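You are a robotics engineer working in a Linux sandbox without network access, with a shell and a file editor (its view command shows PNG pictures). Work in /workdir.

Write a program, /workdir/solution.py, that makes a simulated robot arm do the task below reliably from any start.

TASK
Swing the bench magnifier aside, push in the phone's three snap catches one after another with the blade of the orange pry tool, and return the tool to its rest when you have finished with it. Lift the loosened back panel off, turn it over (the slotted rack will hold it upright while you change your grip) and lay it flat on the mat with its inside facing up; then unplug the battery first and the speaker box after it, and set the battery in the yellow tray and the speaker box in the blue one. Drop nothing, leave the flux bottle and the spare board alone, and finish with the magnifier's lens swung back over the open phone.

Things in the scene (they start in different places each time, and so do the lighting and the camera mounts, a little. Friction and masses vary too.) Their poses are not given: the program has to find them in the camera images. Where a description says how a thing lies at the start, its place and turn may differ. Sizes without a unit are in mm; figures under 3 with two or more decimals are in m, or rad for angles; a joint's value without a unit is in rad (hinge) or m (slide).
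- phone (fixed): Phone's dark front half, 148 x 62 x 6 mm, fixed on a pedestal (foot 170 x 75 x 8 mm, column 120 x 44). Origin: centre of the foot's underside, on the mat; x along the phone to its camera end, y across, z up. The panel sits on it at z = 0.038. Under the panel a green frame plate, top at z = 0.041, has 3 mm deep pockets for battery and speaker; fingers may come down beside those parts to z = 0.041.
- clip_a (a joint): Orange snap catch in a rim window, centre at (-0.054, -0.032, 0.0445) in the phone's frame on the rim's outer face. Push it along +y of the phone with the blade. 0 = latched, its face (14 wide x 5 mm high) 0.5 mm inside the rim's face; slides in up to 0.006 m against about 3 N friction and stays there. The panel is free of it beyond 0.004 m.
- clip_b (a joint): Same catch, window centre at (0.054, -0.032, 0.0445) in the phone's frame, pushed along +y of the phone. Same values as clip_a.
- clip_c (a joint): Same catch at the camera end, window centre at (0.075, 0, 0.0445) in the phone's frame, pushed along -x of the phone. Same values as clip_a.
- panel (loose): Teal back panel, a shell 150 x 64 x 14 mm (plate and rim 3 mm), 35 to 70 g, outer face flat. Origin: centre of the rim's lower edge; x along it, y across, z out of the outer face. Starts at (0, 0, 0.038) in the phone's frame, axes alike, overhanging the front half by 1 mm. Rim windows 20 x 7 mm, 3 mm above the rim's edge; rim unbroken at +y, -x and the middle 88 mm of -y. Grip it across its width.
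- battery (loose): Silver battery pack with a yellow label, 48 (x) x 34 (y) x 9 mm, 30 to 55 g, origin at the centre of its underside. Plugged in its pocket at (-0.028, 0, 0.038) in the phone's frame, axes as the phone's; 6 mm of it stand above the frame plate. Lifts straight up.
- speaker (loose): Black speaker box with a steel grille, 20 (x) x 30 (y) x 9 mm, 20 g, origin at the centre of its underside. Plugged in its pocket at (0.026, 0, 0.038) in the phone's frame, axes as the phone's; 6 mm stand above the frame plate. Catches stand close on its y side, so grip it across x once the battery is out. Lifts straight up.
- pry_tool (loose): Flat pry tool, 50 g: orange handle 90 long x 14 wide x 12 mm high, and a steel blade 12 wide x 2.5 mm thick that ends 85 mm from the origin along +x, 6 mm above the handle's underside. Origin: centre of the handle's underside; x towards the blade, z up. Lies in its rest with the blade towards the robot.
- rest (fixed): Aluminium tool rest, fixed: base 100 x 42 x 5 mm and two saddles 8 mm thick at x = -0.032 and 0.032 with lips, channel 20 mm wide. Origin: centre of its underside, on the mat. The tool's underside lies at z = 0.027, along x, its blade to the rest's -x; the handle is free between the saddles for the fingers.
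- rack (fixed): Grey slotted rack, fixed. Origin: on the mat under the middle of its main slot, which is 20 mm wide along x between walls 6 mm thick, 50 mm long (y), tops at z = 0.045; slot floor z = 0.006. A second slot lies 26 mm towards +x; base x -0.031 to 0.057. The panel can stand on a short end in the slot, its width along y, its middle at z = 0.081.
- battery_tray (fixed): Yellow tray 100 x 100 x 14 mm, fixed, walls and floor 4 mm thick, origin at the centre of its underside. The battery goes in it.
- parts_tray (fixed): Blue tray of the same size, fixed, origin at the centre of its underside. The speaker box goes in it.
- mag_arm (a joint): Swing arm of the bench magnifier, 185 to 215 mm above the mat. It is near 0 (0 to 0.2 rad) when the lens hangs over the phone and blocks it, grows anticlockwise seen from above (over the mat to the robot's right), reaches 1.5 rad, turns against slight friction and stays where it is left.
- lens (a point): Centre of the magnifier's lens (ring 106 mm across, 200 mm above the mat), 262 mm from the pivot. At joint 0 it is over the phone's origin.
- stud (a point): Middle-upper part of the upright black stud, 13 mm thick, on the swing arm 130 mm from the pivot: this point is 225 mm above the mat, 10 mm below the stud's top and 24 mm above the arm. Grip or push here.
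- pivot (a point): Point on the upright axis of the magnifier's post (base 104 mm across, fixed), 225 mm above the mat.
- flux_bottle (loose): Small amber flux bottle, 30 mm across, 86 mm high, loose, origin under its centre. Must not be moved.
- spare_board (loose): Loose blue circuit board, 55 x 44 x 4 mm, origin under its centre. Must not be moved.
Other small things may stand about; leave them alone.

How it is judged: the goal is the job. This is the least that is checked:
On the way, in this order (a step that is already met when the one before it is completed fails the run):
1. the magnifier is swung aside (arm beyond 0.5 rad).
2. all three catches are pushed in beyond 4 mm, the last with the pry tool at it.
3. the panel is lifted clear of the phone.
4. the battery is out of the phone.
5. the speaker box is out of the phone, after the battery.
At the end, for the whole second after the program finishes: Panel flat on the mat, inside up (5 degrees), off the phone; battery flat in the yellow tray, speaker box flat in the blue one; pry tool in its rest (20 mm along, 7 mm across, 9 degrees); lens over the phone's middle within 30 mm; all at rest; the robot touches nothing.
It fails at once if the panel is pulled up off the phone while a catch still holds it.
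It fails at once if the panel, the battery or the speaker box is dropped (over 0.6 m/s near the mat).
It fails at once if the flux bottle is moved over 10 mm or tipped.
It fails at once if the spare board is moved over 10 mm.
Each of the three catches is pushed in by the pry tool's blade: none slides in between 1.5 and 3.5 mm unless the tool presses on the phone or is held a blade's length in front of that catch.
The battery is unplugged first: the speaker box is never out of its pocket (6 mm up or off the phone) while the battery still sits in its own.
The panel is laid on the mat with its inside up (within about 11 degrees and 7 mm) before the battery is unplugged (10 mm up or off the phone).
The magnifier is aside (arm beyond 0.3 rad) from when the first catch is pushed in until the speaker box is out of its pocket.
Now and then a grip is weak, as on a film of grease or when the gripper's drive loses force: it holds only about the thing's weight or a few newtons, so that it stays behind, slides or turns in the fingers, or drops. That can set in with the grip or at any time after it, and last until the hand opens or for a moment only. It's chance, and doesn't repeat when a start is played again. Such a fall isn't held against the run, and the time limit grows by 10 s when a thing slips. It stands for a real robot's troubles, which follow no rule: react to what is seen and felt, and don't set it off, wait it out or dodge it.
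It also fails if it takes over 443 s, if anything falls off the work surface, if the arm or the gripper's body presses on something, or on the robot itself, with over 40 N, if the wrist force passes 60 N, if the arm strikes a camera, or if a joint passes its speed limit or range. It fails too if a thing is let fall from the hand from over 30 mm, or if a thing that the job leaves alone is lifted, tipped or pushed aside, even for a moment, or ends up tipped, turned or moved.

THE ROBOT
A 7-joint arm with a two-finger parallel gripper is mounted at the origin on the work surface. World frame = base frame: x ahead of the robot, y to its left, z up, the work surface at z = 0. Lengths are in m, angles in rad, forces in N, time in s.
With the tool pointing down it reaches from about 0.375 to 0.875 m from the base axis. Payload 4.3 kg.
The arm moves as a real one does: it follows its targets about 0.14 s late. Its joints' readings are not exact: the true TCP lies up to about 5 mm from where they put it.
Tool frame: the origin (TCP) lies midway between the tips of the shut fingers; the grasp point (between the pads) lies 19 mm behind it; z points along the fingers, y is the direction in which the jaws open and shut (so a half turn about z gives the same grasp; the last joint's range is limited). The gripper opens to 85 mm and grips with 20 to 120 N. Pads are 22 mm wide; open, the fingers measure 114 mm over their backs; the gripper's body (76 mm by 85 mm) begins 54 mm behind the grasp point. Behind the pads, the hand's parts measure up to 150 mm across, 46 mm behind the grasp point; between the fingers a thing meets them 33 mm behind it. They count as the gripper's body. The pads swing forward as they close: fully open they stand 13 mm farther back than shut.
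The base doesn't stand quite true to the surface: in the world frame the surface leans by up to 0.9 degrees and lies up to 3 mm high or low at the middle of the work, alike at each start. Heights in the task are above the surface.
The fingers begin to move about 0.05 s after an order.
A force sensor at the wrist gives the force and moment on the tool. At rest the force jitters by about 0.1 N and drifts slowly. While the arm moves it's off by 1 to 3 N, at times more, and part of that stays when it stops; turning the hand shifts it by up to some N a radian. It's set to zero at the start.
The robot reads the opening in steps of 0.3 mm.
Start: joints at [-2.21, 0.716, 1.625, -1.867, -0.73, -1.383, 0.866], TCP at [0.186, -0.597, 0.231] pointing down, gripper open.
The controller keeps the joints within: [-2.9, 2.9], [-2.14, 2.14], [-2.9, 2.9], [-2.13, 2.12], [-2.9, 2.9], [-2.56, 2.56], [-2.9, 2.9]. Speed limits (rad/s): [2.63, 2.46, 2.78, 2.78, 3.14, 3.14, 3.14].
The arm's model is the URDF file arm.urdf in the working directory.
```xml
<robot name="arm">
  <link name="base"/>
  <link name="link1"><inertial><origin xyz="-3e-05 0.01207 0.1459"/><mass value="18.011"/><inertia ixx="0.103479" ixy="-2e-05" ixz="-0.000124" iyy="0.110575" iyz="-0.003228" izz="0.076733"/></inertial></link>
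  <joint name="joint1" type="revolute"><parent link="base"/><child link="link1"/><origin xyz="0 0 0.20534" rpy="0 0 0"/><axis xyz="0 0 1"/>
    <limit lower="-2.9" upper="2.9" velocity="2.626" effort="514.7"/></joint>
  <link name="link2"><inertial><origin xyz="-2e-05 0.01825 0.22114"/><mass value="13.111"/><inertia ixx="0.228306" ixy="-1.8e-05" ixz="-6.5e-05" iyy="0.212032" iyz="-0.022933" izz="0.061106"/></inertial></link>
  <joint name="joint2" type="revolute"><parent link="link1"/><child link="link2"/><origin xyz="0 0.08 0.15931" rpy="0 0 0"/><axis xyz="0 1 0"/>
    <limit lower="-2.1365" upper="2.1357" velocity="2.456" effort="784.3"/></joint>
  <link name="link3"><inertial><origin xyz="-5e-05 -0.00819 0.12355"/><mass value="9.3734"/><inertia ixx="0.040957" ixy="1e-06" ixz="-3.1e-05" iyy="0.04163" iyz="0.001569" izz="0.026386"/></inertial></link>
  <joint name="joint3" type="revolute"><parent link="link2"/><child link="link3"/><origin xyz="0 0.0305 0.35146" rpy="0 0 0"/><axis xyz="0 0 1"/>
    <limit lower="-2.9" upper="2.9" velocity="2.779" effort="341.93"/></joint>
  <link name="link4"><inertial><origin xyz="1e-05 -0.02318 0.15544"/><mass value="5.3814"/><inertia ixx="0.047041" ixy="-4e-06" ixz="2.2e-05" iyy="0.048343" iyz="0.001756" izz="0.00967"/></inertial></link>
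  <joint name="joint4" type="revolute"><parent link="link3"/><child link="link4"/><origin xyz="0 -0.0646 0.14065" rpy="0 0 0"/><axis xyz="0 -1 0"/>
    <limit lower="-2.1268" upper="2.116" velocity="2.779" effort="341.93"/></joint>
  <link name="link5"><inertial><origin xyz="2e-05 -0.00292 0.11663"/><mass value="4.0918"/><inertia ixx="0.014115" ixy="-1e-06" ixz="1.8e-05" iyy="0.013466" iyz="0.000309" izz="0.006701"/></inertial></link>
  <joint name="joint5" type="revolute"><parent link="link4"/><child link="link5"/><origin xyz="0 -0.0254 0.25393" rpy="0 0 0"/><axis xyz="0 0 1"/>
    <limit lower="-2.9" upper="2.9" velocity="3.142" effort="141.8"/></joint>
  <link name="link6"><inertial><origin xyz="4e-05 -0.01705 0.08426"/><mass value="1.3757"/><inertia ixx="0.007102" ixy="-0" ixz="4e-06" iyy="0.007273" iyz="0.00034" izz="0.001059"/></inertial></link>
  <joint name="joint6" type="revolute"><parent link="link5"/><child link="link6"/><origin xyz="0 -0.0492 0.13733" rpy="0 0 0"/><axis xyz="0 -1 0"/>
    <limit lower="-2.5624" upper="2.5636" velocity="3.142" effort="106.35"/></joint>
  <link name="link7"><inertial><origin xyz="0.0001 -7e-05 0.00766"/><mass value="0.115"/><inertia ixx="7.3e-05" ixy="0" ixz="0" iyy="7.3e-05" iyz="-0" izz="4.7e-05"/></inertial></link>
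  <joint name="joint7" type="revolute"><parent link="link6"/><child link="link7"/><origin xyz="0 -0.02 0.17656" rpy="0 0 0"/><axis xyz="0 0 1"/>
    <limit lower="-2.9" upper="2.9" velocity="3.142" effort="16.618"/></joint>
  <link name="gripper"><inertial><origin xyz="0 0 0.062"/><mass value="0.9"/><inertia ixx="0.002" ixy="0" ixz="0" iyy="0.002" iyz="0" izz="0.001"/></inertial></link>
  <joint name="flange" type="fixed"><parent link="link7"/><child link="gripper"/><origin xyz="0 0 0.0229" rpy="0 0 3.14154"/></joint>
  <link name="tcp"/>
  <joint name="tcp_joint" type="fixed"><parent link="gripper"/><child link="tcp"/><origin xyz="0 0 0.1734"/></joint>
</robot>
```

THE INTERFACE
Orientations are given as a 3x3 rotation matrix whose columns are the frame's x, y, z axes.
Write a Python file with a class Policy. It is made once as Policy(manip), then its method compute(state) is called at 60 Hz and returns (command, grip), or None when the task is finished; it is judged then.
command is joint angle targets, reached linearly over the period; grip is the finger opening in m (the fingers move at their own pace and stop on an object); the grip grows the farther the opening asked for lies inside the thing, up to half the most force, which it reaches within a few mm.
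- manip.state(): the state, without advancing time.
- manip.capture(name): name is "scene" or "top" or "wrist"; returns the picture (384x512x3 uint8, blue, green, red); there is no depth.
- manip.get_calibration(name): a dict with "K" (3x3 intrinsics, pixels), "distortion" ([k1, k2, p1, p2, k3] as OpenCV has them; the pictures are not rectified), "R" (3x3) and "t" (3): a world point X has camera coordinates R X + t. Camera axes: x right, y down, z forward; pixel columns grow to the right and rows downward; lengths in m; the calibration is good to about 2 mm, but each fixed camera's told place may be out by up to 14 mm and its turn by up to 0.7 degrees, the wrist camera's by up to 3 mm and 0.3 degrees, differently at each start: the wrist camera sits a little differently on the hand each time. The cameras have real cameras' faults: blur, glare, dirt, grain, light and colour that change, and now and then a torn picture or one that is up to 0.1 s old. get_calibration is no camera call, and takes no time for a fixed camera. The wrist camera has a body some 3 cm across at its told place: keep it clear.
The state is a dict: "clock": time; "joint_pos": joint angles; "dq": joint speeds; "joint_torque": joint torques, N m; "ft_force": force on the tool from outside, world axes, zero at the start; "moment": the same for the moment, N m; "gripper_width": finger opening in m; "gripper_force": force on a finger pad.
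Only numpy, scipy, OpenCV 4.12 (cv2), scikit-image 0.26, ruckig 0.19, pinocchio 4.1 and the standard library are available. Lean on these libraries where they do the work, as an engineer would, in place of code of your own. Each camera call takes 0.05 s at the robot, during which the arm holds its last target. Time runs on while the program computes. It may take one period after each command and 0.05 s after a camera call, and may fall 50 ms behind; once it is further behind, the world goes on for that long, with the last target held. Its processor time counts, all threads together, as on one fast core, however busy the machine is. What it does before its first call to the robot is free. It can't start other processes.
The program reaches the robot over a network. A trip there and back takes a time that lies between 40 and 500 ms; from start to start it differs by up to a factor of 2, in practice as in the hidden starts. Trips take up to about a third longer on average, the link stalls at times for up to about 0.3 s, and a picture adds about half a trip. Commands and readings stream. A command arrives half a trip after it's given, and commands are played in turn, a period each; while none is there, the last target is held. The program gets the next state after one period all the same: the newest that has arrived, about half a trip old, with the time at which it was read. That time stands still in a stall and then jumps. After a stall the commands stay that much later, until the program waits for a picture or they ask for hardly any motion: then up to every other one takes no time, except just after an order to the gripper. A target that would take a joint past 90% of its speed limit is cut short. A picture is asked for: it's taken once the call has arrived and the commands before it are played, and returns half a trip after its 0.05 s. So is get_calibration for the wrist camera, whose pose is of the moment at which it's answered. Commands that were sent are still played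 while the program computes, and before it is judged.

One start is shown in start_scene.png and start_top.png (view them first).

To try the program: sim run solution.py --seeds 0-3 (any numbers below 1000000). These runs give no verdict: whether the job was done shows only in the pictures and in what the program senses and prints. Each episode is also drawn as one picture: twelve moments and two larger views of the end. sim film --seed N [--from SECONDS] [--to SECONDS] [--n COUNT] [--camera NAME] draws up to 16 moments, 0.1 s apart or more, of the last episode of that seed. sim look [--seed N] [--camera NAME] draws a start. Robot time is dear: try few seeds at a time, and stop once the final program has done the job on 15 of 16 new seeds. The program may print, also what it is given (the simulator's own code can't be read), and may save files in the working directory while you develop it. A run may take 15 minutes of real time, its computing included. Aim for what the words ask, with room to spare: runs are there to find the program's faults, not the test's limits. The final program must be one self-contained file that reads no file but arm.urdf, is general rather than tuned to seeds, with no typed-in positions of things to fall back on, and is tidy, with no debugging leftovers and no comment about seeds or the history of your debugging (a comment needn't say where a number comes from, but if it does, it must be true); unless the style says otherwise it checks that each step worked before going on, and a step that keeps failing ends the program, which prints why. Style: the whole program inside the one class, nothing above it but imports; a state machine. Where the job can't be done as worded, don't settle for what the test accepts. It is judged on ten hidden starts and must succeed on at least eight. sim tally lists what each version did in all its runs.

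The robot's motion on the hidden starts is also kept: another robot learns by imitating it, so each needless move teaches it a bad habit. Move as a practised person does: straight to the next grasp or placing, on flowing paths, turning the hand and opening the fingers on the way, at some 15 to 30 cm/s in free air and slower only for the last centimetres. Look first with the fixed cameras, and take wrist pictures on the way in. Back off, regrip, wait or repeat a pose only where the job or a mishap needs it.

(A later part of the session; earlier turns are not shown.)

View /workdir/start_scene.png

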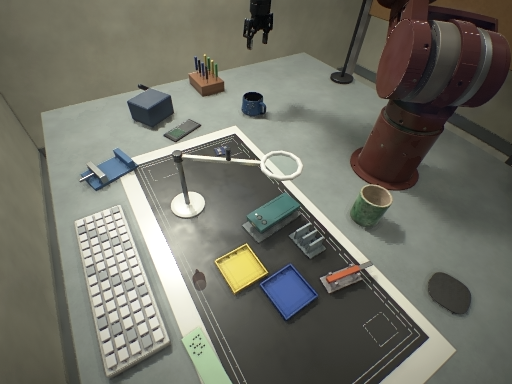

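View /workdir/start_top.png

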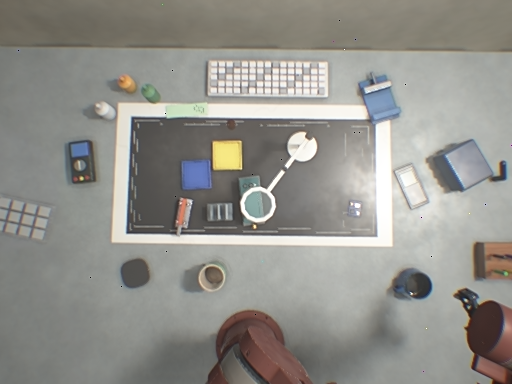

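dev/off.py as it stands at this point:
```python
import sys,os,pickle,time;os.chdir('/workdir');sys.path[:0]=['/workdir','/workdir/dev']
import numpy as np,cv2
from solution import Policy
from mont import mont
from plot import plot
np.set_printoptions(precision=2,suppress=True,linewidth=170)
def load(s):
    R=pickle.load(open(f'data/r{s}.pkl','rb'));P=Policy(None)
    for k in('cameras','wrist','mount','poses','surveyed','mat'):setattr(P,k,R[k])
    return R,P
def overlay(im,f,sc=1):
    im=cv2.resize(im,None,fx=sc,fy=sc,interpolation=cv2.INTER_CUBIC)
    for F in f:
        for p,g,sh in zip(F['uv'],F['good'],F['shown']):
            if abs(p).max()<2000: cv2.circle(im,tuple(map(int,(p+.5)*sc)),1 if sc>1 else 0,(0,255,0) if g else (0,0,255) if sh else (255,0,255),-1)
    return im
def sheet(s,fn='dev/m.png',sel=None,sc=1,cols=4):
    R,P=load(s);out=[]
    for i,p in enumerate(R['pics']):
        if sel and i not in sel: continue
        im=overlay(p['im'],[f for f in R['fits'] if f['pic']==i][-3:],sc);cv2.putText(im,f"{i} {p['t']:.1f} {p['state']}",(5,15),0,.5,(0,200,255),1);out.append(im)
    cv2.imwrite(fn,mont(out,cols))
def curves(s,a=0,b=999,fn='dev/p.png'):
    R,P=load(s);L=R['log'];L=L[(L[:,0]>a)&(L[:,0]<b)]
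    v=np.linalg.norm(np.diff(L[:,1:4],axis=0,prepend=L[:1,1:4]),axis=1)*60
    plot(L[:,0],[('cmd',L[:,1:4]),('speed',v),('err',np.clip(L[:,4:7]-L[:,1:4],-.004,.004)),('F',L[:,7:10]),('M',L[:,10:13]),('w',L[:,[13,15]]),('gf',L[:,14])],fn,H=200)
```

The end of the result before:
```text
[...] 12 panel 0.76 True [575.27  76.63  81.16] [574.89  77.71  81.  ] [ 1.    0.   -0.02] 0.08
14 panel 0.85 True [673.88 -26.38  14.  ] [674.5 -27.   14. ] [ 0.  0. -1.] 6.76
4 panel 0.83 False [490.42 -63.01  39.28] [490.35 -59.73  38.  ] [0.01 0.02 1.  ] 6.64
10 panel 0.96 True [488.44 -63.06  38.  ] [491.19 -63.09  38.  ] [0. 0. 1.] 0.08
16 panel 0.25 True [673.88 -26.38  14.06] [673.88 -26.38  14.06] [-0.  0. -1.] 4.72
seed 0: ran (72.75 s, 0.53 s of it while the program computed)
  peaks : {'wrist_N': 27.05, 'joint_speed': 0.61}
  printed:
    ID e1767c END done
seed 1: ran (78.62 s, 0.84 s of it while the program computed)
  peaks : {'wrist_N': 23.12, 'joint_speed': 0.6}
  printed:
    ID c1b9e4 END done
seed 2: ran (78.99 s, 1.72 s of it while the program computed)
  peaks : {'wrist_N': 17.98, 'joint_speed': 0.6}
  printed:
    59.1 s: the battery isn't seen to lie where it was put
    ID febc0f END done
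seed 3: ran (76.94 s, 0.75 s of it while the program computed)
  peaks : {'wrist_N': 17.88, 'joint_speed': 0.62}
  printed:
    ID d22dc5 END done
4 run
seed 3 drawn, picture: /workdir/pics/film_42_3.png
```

```bash
cd /workdir; grep drawn dev/last.log; cd dev; cat > qs.py <<'E'
from off import *
import sys
for s in map(int,sys.argv[1:]):
    R,P=load(s);L=R['log'];print('== seed',s)
    o=[]
    for i,p in enumerate(R['pics']):
        o.append(f"{i}:"+'/'.join(f"{f['name'][:4]}{f['q']:.2f}" for f in [f for f in R['fits'] if f['pic']==i][:4]))
    print(' '.join(o))
    M=R['marks'];o=[]
    for (a,n),(b,_) in zip(M,M[1:]):
        k=(L[:,0]>=a)&(L[:,0]<b)
        if k.any(): o.append(f"{n} {b-a:.1f}s {np.linalg.norm(L[k,7:10],axis=1).max():.0f}N g{L[k,14].max():.0f}")
    print(' | '.join(o))
E
python qs.py 0 1 2 3; python -c "
from off import *
sheet(2)"
```

View /workdir/dev/m.png

View /workdir/pics/film_42_3.png

```text
seed 0 drawn, picture: /workdir/pics/film_42_0.png
seed 1 drawn, picture: /workdir/pics/film_42_1.png
seed 2 drawn, picture: /workdir/pics/film_42_2.png
seed 3 drawn, picture: /workdir/pics/film_42_3.png
== seed 0
0:hand0.95/hand0.95 1:magn0.73/phon0.53 2:magn0.71 3:tool0.66 4:phon1.00/tool0.95 5:tool0.53 6:rack0.89 7:pane0.60/pane0.69/pane0.39/pane0.40 8:stan0.96 9:pane0.73 10:yell0.77/batt0.75 11:blue0.81/spea0.58 12:magn0.70 13:magn0.77
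swing_aside 9.1s 5N g1 | take_tool 5.3s 7N g8 | sight_phone 3.1s 23N g29 | push_catch 3.8s 7N g29 | push_catch 3.9s 16N g29 | push_catch 5.1s 20N g29 | return_tool 3.6s 16N g29 | sight_rack 1.9s 3N g0 | take_panel 2.3s 4N g1 | rack_panel 5.7s 33N g29 | regrip_panel 2.5s 2N g0 | lay_panel 4.0s 11N g26 | take_part 3.3s 3N g1 | tray_part 3.6s 17N g23 | take_part 3.0s 4N g0 | tray_part 2.9s 12N g22 | swing_back 6.8s 6N g1 | withdraw 1.1s 2N g0
== seed 1
0:hand0.97/hand0.97 1:magn0.80/phon0.52 2:magn0.75 3:tool0.96 4:phon1.00/tool0.88/tool0.95/tool0.95 5:tool0.95 6:rack0.84 7:pane0.95 8:stan0.93 9:pane0.97 10:yell0.80/batt0.76 11:blue0.92/spea0.67 12:magn0.74 13:magn0.83
swing_aside 10.2s 10N g4 | take_tool 5.8s 4N g0 | sight_phone 2.8s 15N g29 | push_catch 3.9s 7N g28 | push_catch 3.8s 15N g28 | push_catch 4.8s 14N g28 | return_tool 3.6s 14N g28 | sight_rack 2.5s 3N g0 | take_panel 3.0s 4N g0 | rack_panel 6.2s 18N g28 | regrip_panel 2.5s 3N g0 | lay_panel 4.1s 29N g26 | take_part 2.9s 3N g1 | tray_part 3.9s 18N g23 | take_part 3.1s 3N g1 | tray_part 4.1s 12N g22 | swing_back 8.5s 4N g1 | withdraw 1.2s 2N g0
== seed 2
0:hand0.96/hand0.96 1:magn0.80/phon0.75 2:magn0.78 3:tool0.96 4:phon0.99/tool0.81/tool0.86/tool0.65 5:tool0.83 6:rack0.77 7:pane1.00 8:stan0.99 9:pane0.95 10:yell0.68/batt0.29 11:batt0.00/batt0.97/batt0.96/batt0.94 12:blue0.81/spea0.55 13:magn0.81 14:magn0.83
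swing_aside 9.6s 6N g2 | take_tool 6.0s 8N g8 | sight_phone 2.9s 15N g29 | push_catch 4.2s 7N g28 | push_catch 4.1s 18N g28 | push_catch 4.5s 14N g28 | return_tool 4.0s 12N g28 | sight_rack 2.3s 3N g0 | take_panel 2.2s 3N g0 | rack_panel 5.9s 18N g29 | regrip_panel 2.4s 3N g0 | lay_panel 4.0s 14N g25 | take_part 2.8s 11N g11 | tray_part 4.1s 18N g24 | search 2.0s 3N g0 | take_part 4.1s 3N g1 | tray_part 3.5s 13N g22 | swing_back 7.6s 4N g1 | withdraw 1.1s 1N g0
== seed 3
0:hand0.95/hand0.94 1:magn0.83/phon0.64 2:magn0.75 3:tool0.98 4:phon0.96/tool0.82/tool0.87/tool0.84 5:tool0.89 6:rack0.87 7:pane0.70/pane0.60/pane0.51/pane0.54 8:stan0.76 9:pane0.85 10:yell0.97/batt0.88 11:blue0.83/spea0.76 12:magn0.87 13:magn0.83
swing_aside 10.2s 6N g2 | take_tool 6.1s 3N g0 | sight_phone 2.8s 17N g29 | push_catch 3.5s 7N g28 | push_catch 3.6s 13N g28 | push_catch 4.5s 12N g28 | return_tool 4.0s 15N g28 | sight_rack 2.5s 3N g0 | take_panel 2.2s 4N g4 | rack_panel 5.9s 19N g29 | regrip_panel 2.5s 3N g4 | lay_panel 4.3s 9N g28 | take_part 3.5s 3N g0 | tray_part 3.6s 17N g23 | take_part 2.9s 7N g11 | tray_part 3.9s 12N g22 | swing_back 8.2s 5N g1 | withdraw 1.2s 2N g0
```

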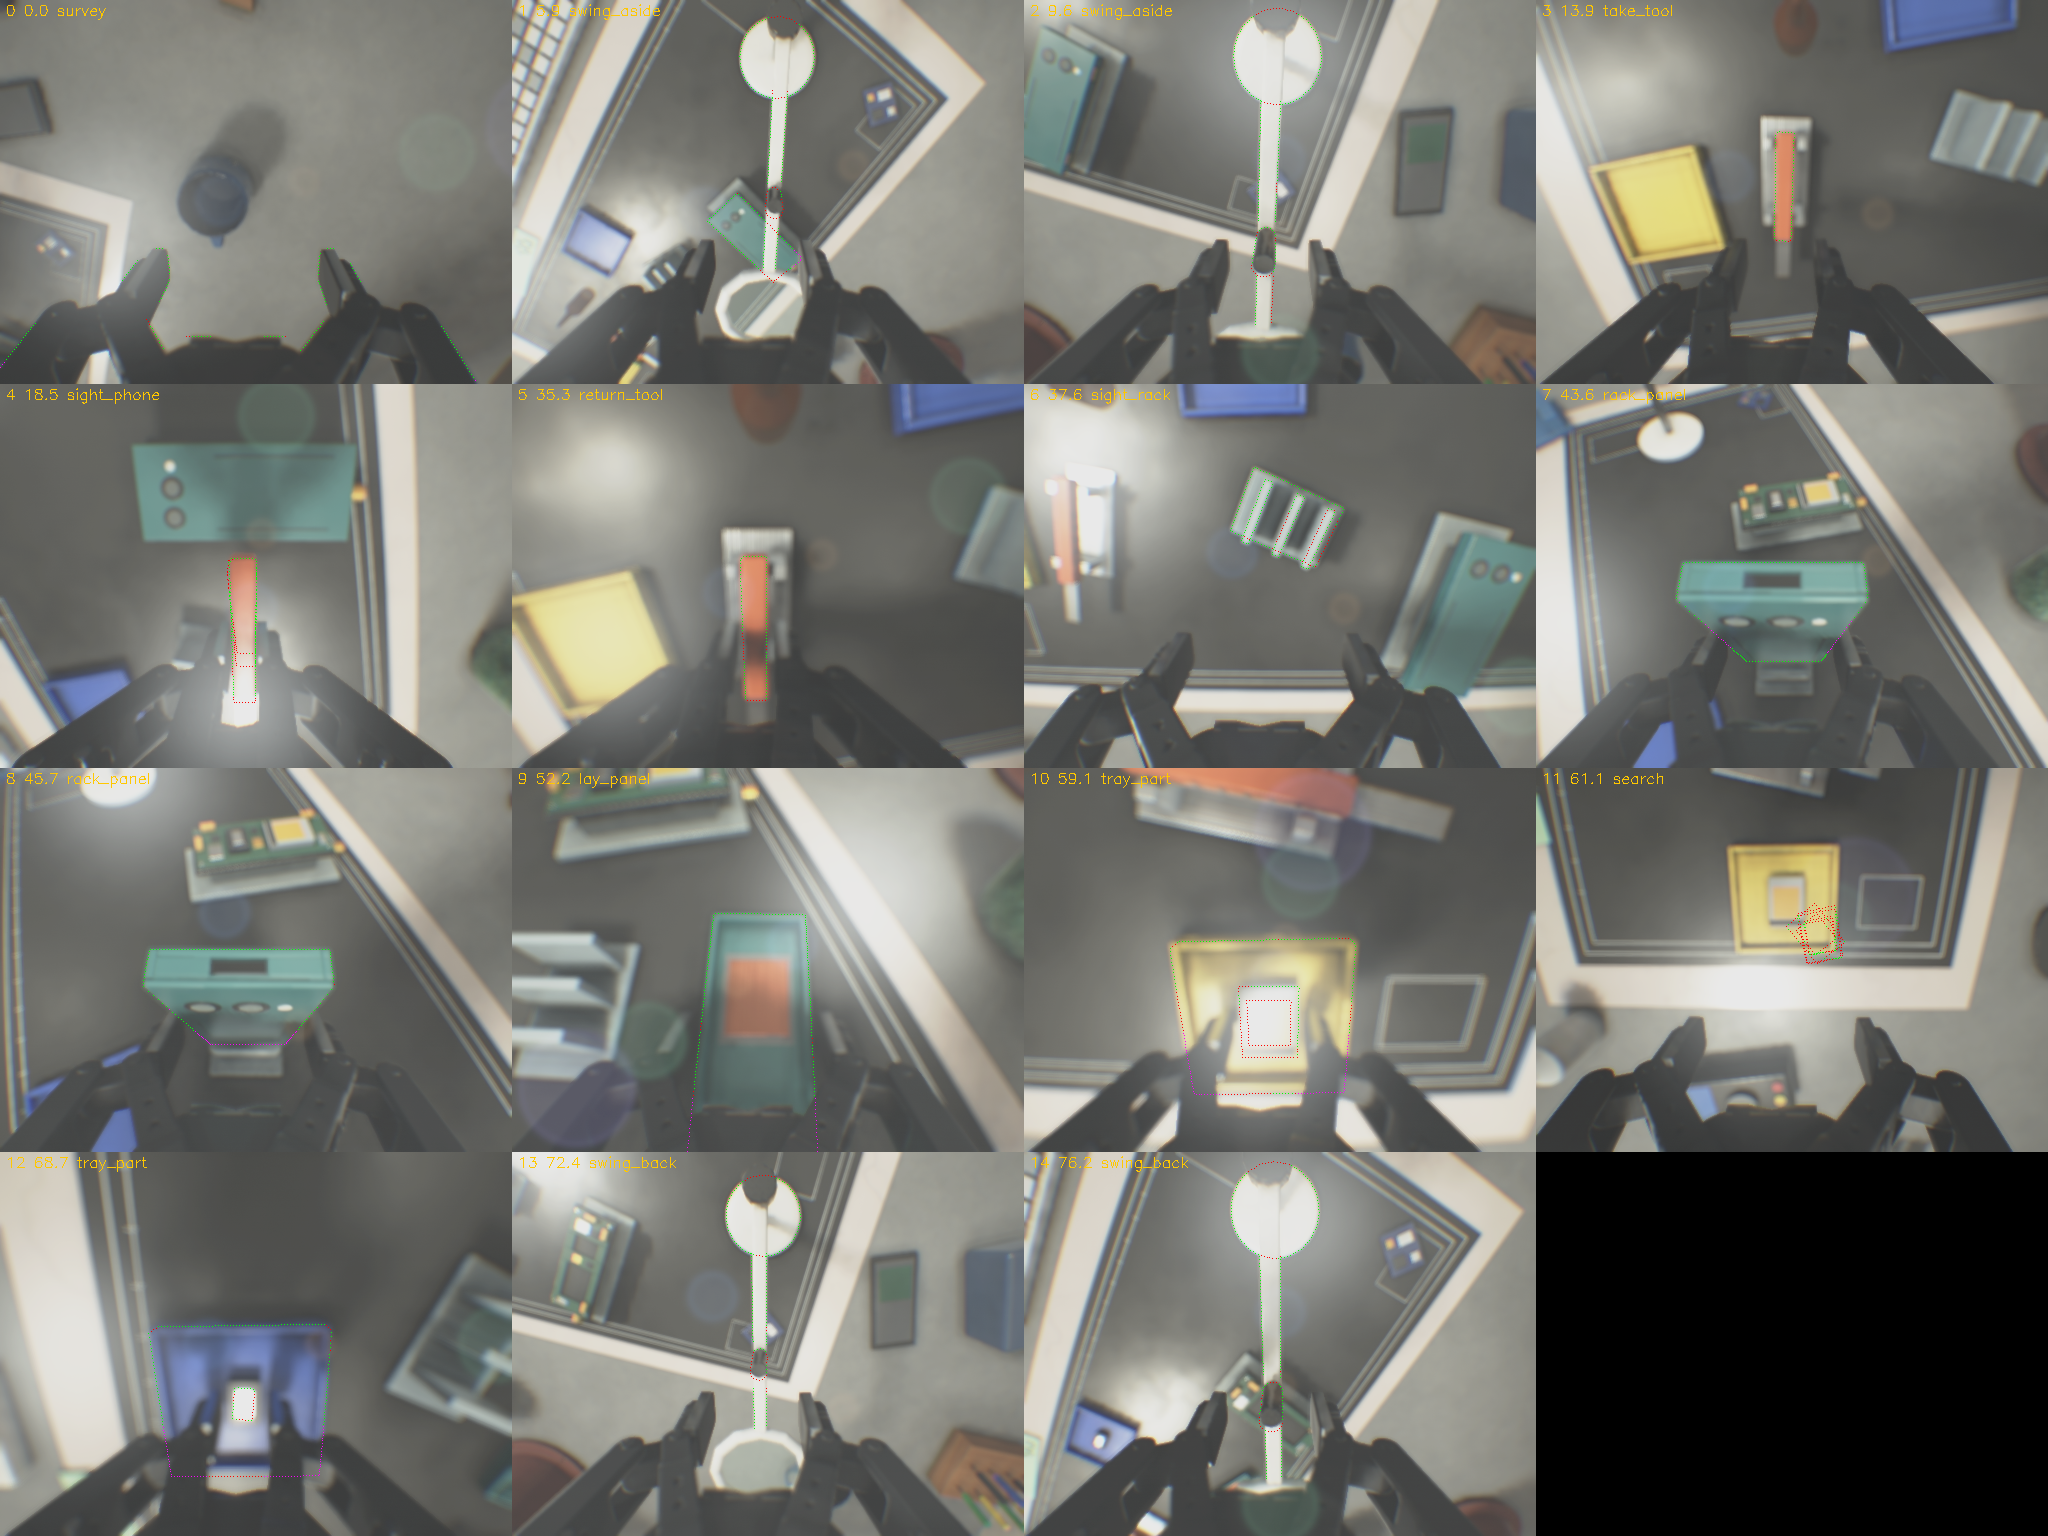

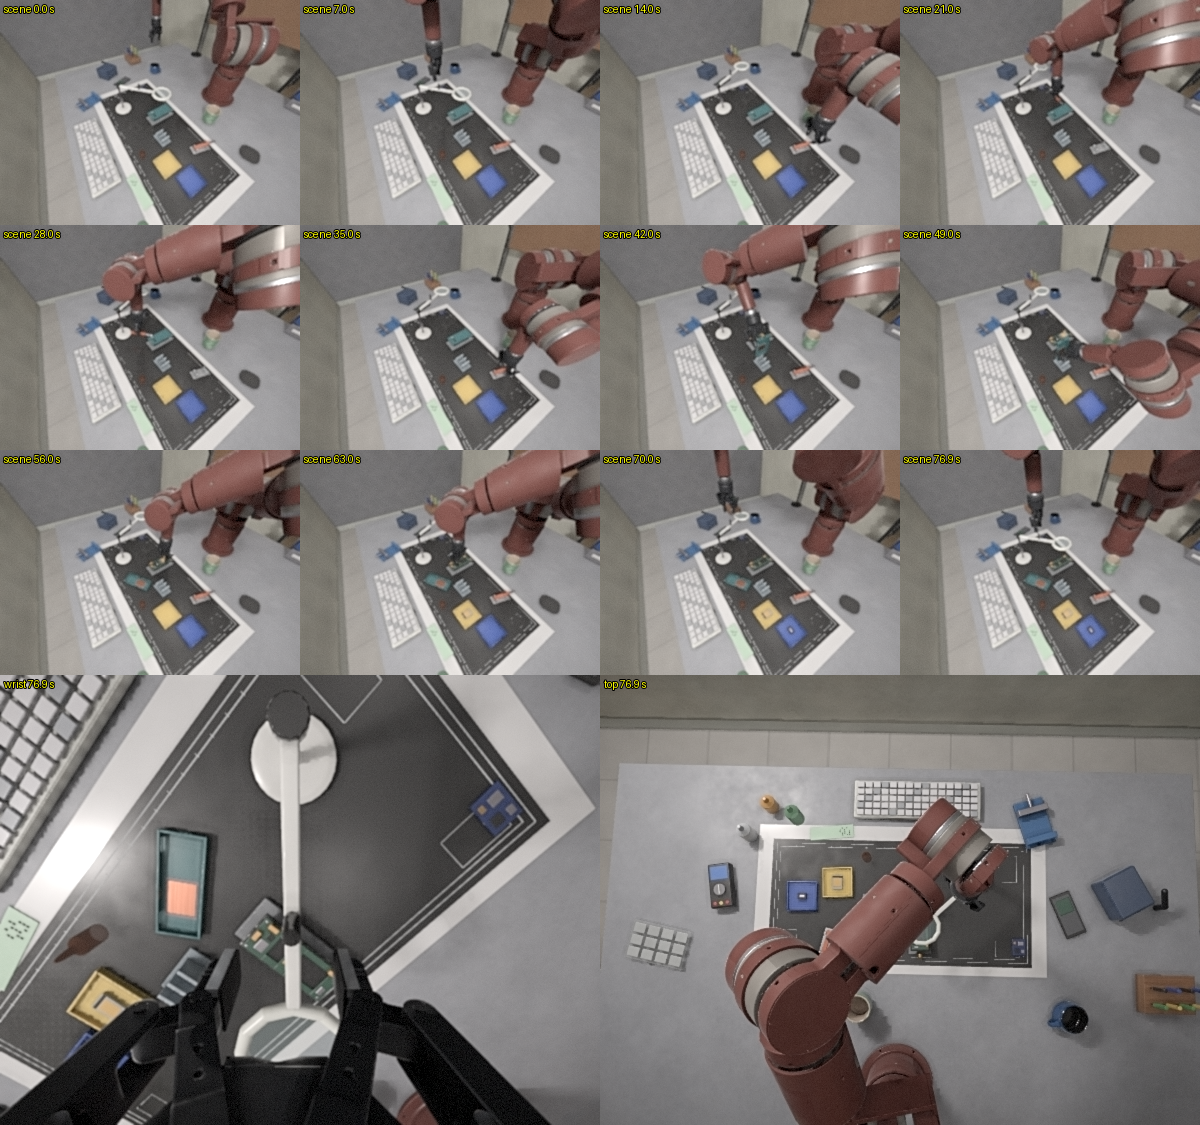

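```bash
cd /workdir/dev; python -c "
from off import *
for s in(0,1):
  R,P=load(s);print([(round(t,1),n) for t,n in R['marks']])
curves(0,37,50,'dev/p.png');curves(1,40,54,'dev/m.png')"
```

View /workdir/dev/p.png

View /workdir/dev/m.png

```text
[(0, 'survey'), (0.0, 'swing_aside'), (9.1, 'take_tool'), (14.4, 'sight_phone'), (17.5, 'push_catch'), (21.3, 'push_catch'), (25.2, 'push_catch'), (30.4, 'return_tool'), (34.0, 'sight_rack'), (35.9, 'take_panel'), (38.2, 'rack_panel'), (43.9, 'regrip_panel'), (46.4, 'lay_panel'), (50.4, 'take_part'), (53.7, 'tray_part'), (57.4, 'take_part'), (60.4, 'tray_part'), (63.3, 'swing_back'), (70.1, 'withdraw'), (71.2, 'done')]
[(0, 'survey'), (0.0, 'swing_aside'), (10.2, 'take_tool'), (16.0, 'sight_phone'), (18.8, 'push_catch'), (22.7, 'push_catch'), (26.5, 'push_catch'), (31.3, 'return_tool'), (34.9, 'sight_rack'), (37.4, 'take_panel'), (40.4, 'rack_panel'), (46.6, 'regrip_panel'), (49.1, 'lay_panel'), (53.2, 'take_part'), (56.1, 'tray_part'), (60.0, 'take_part'), (63.1, 'tray_part'), (67.3, 'swing_back'), (75.7, 'withdraw'), (76.9, 'done')]
```

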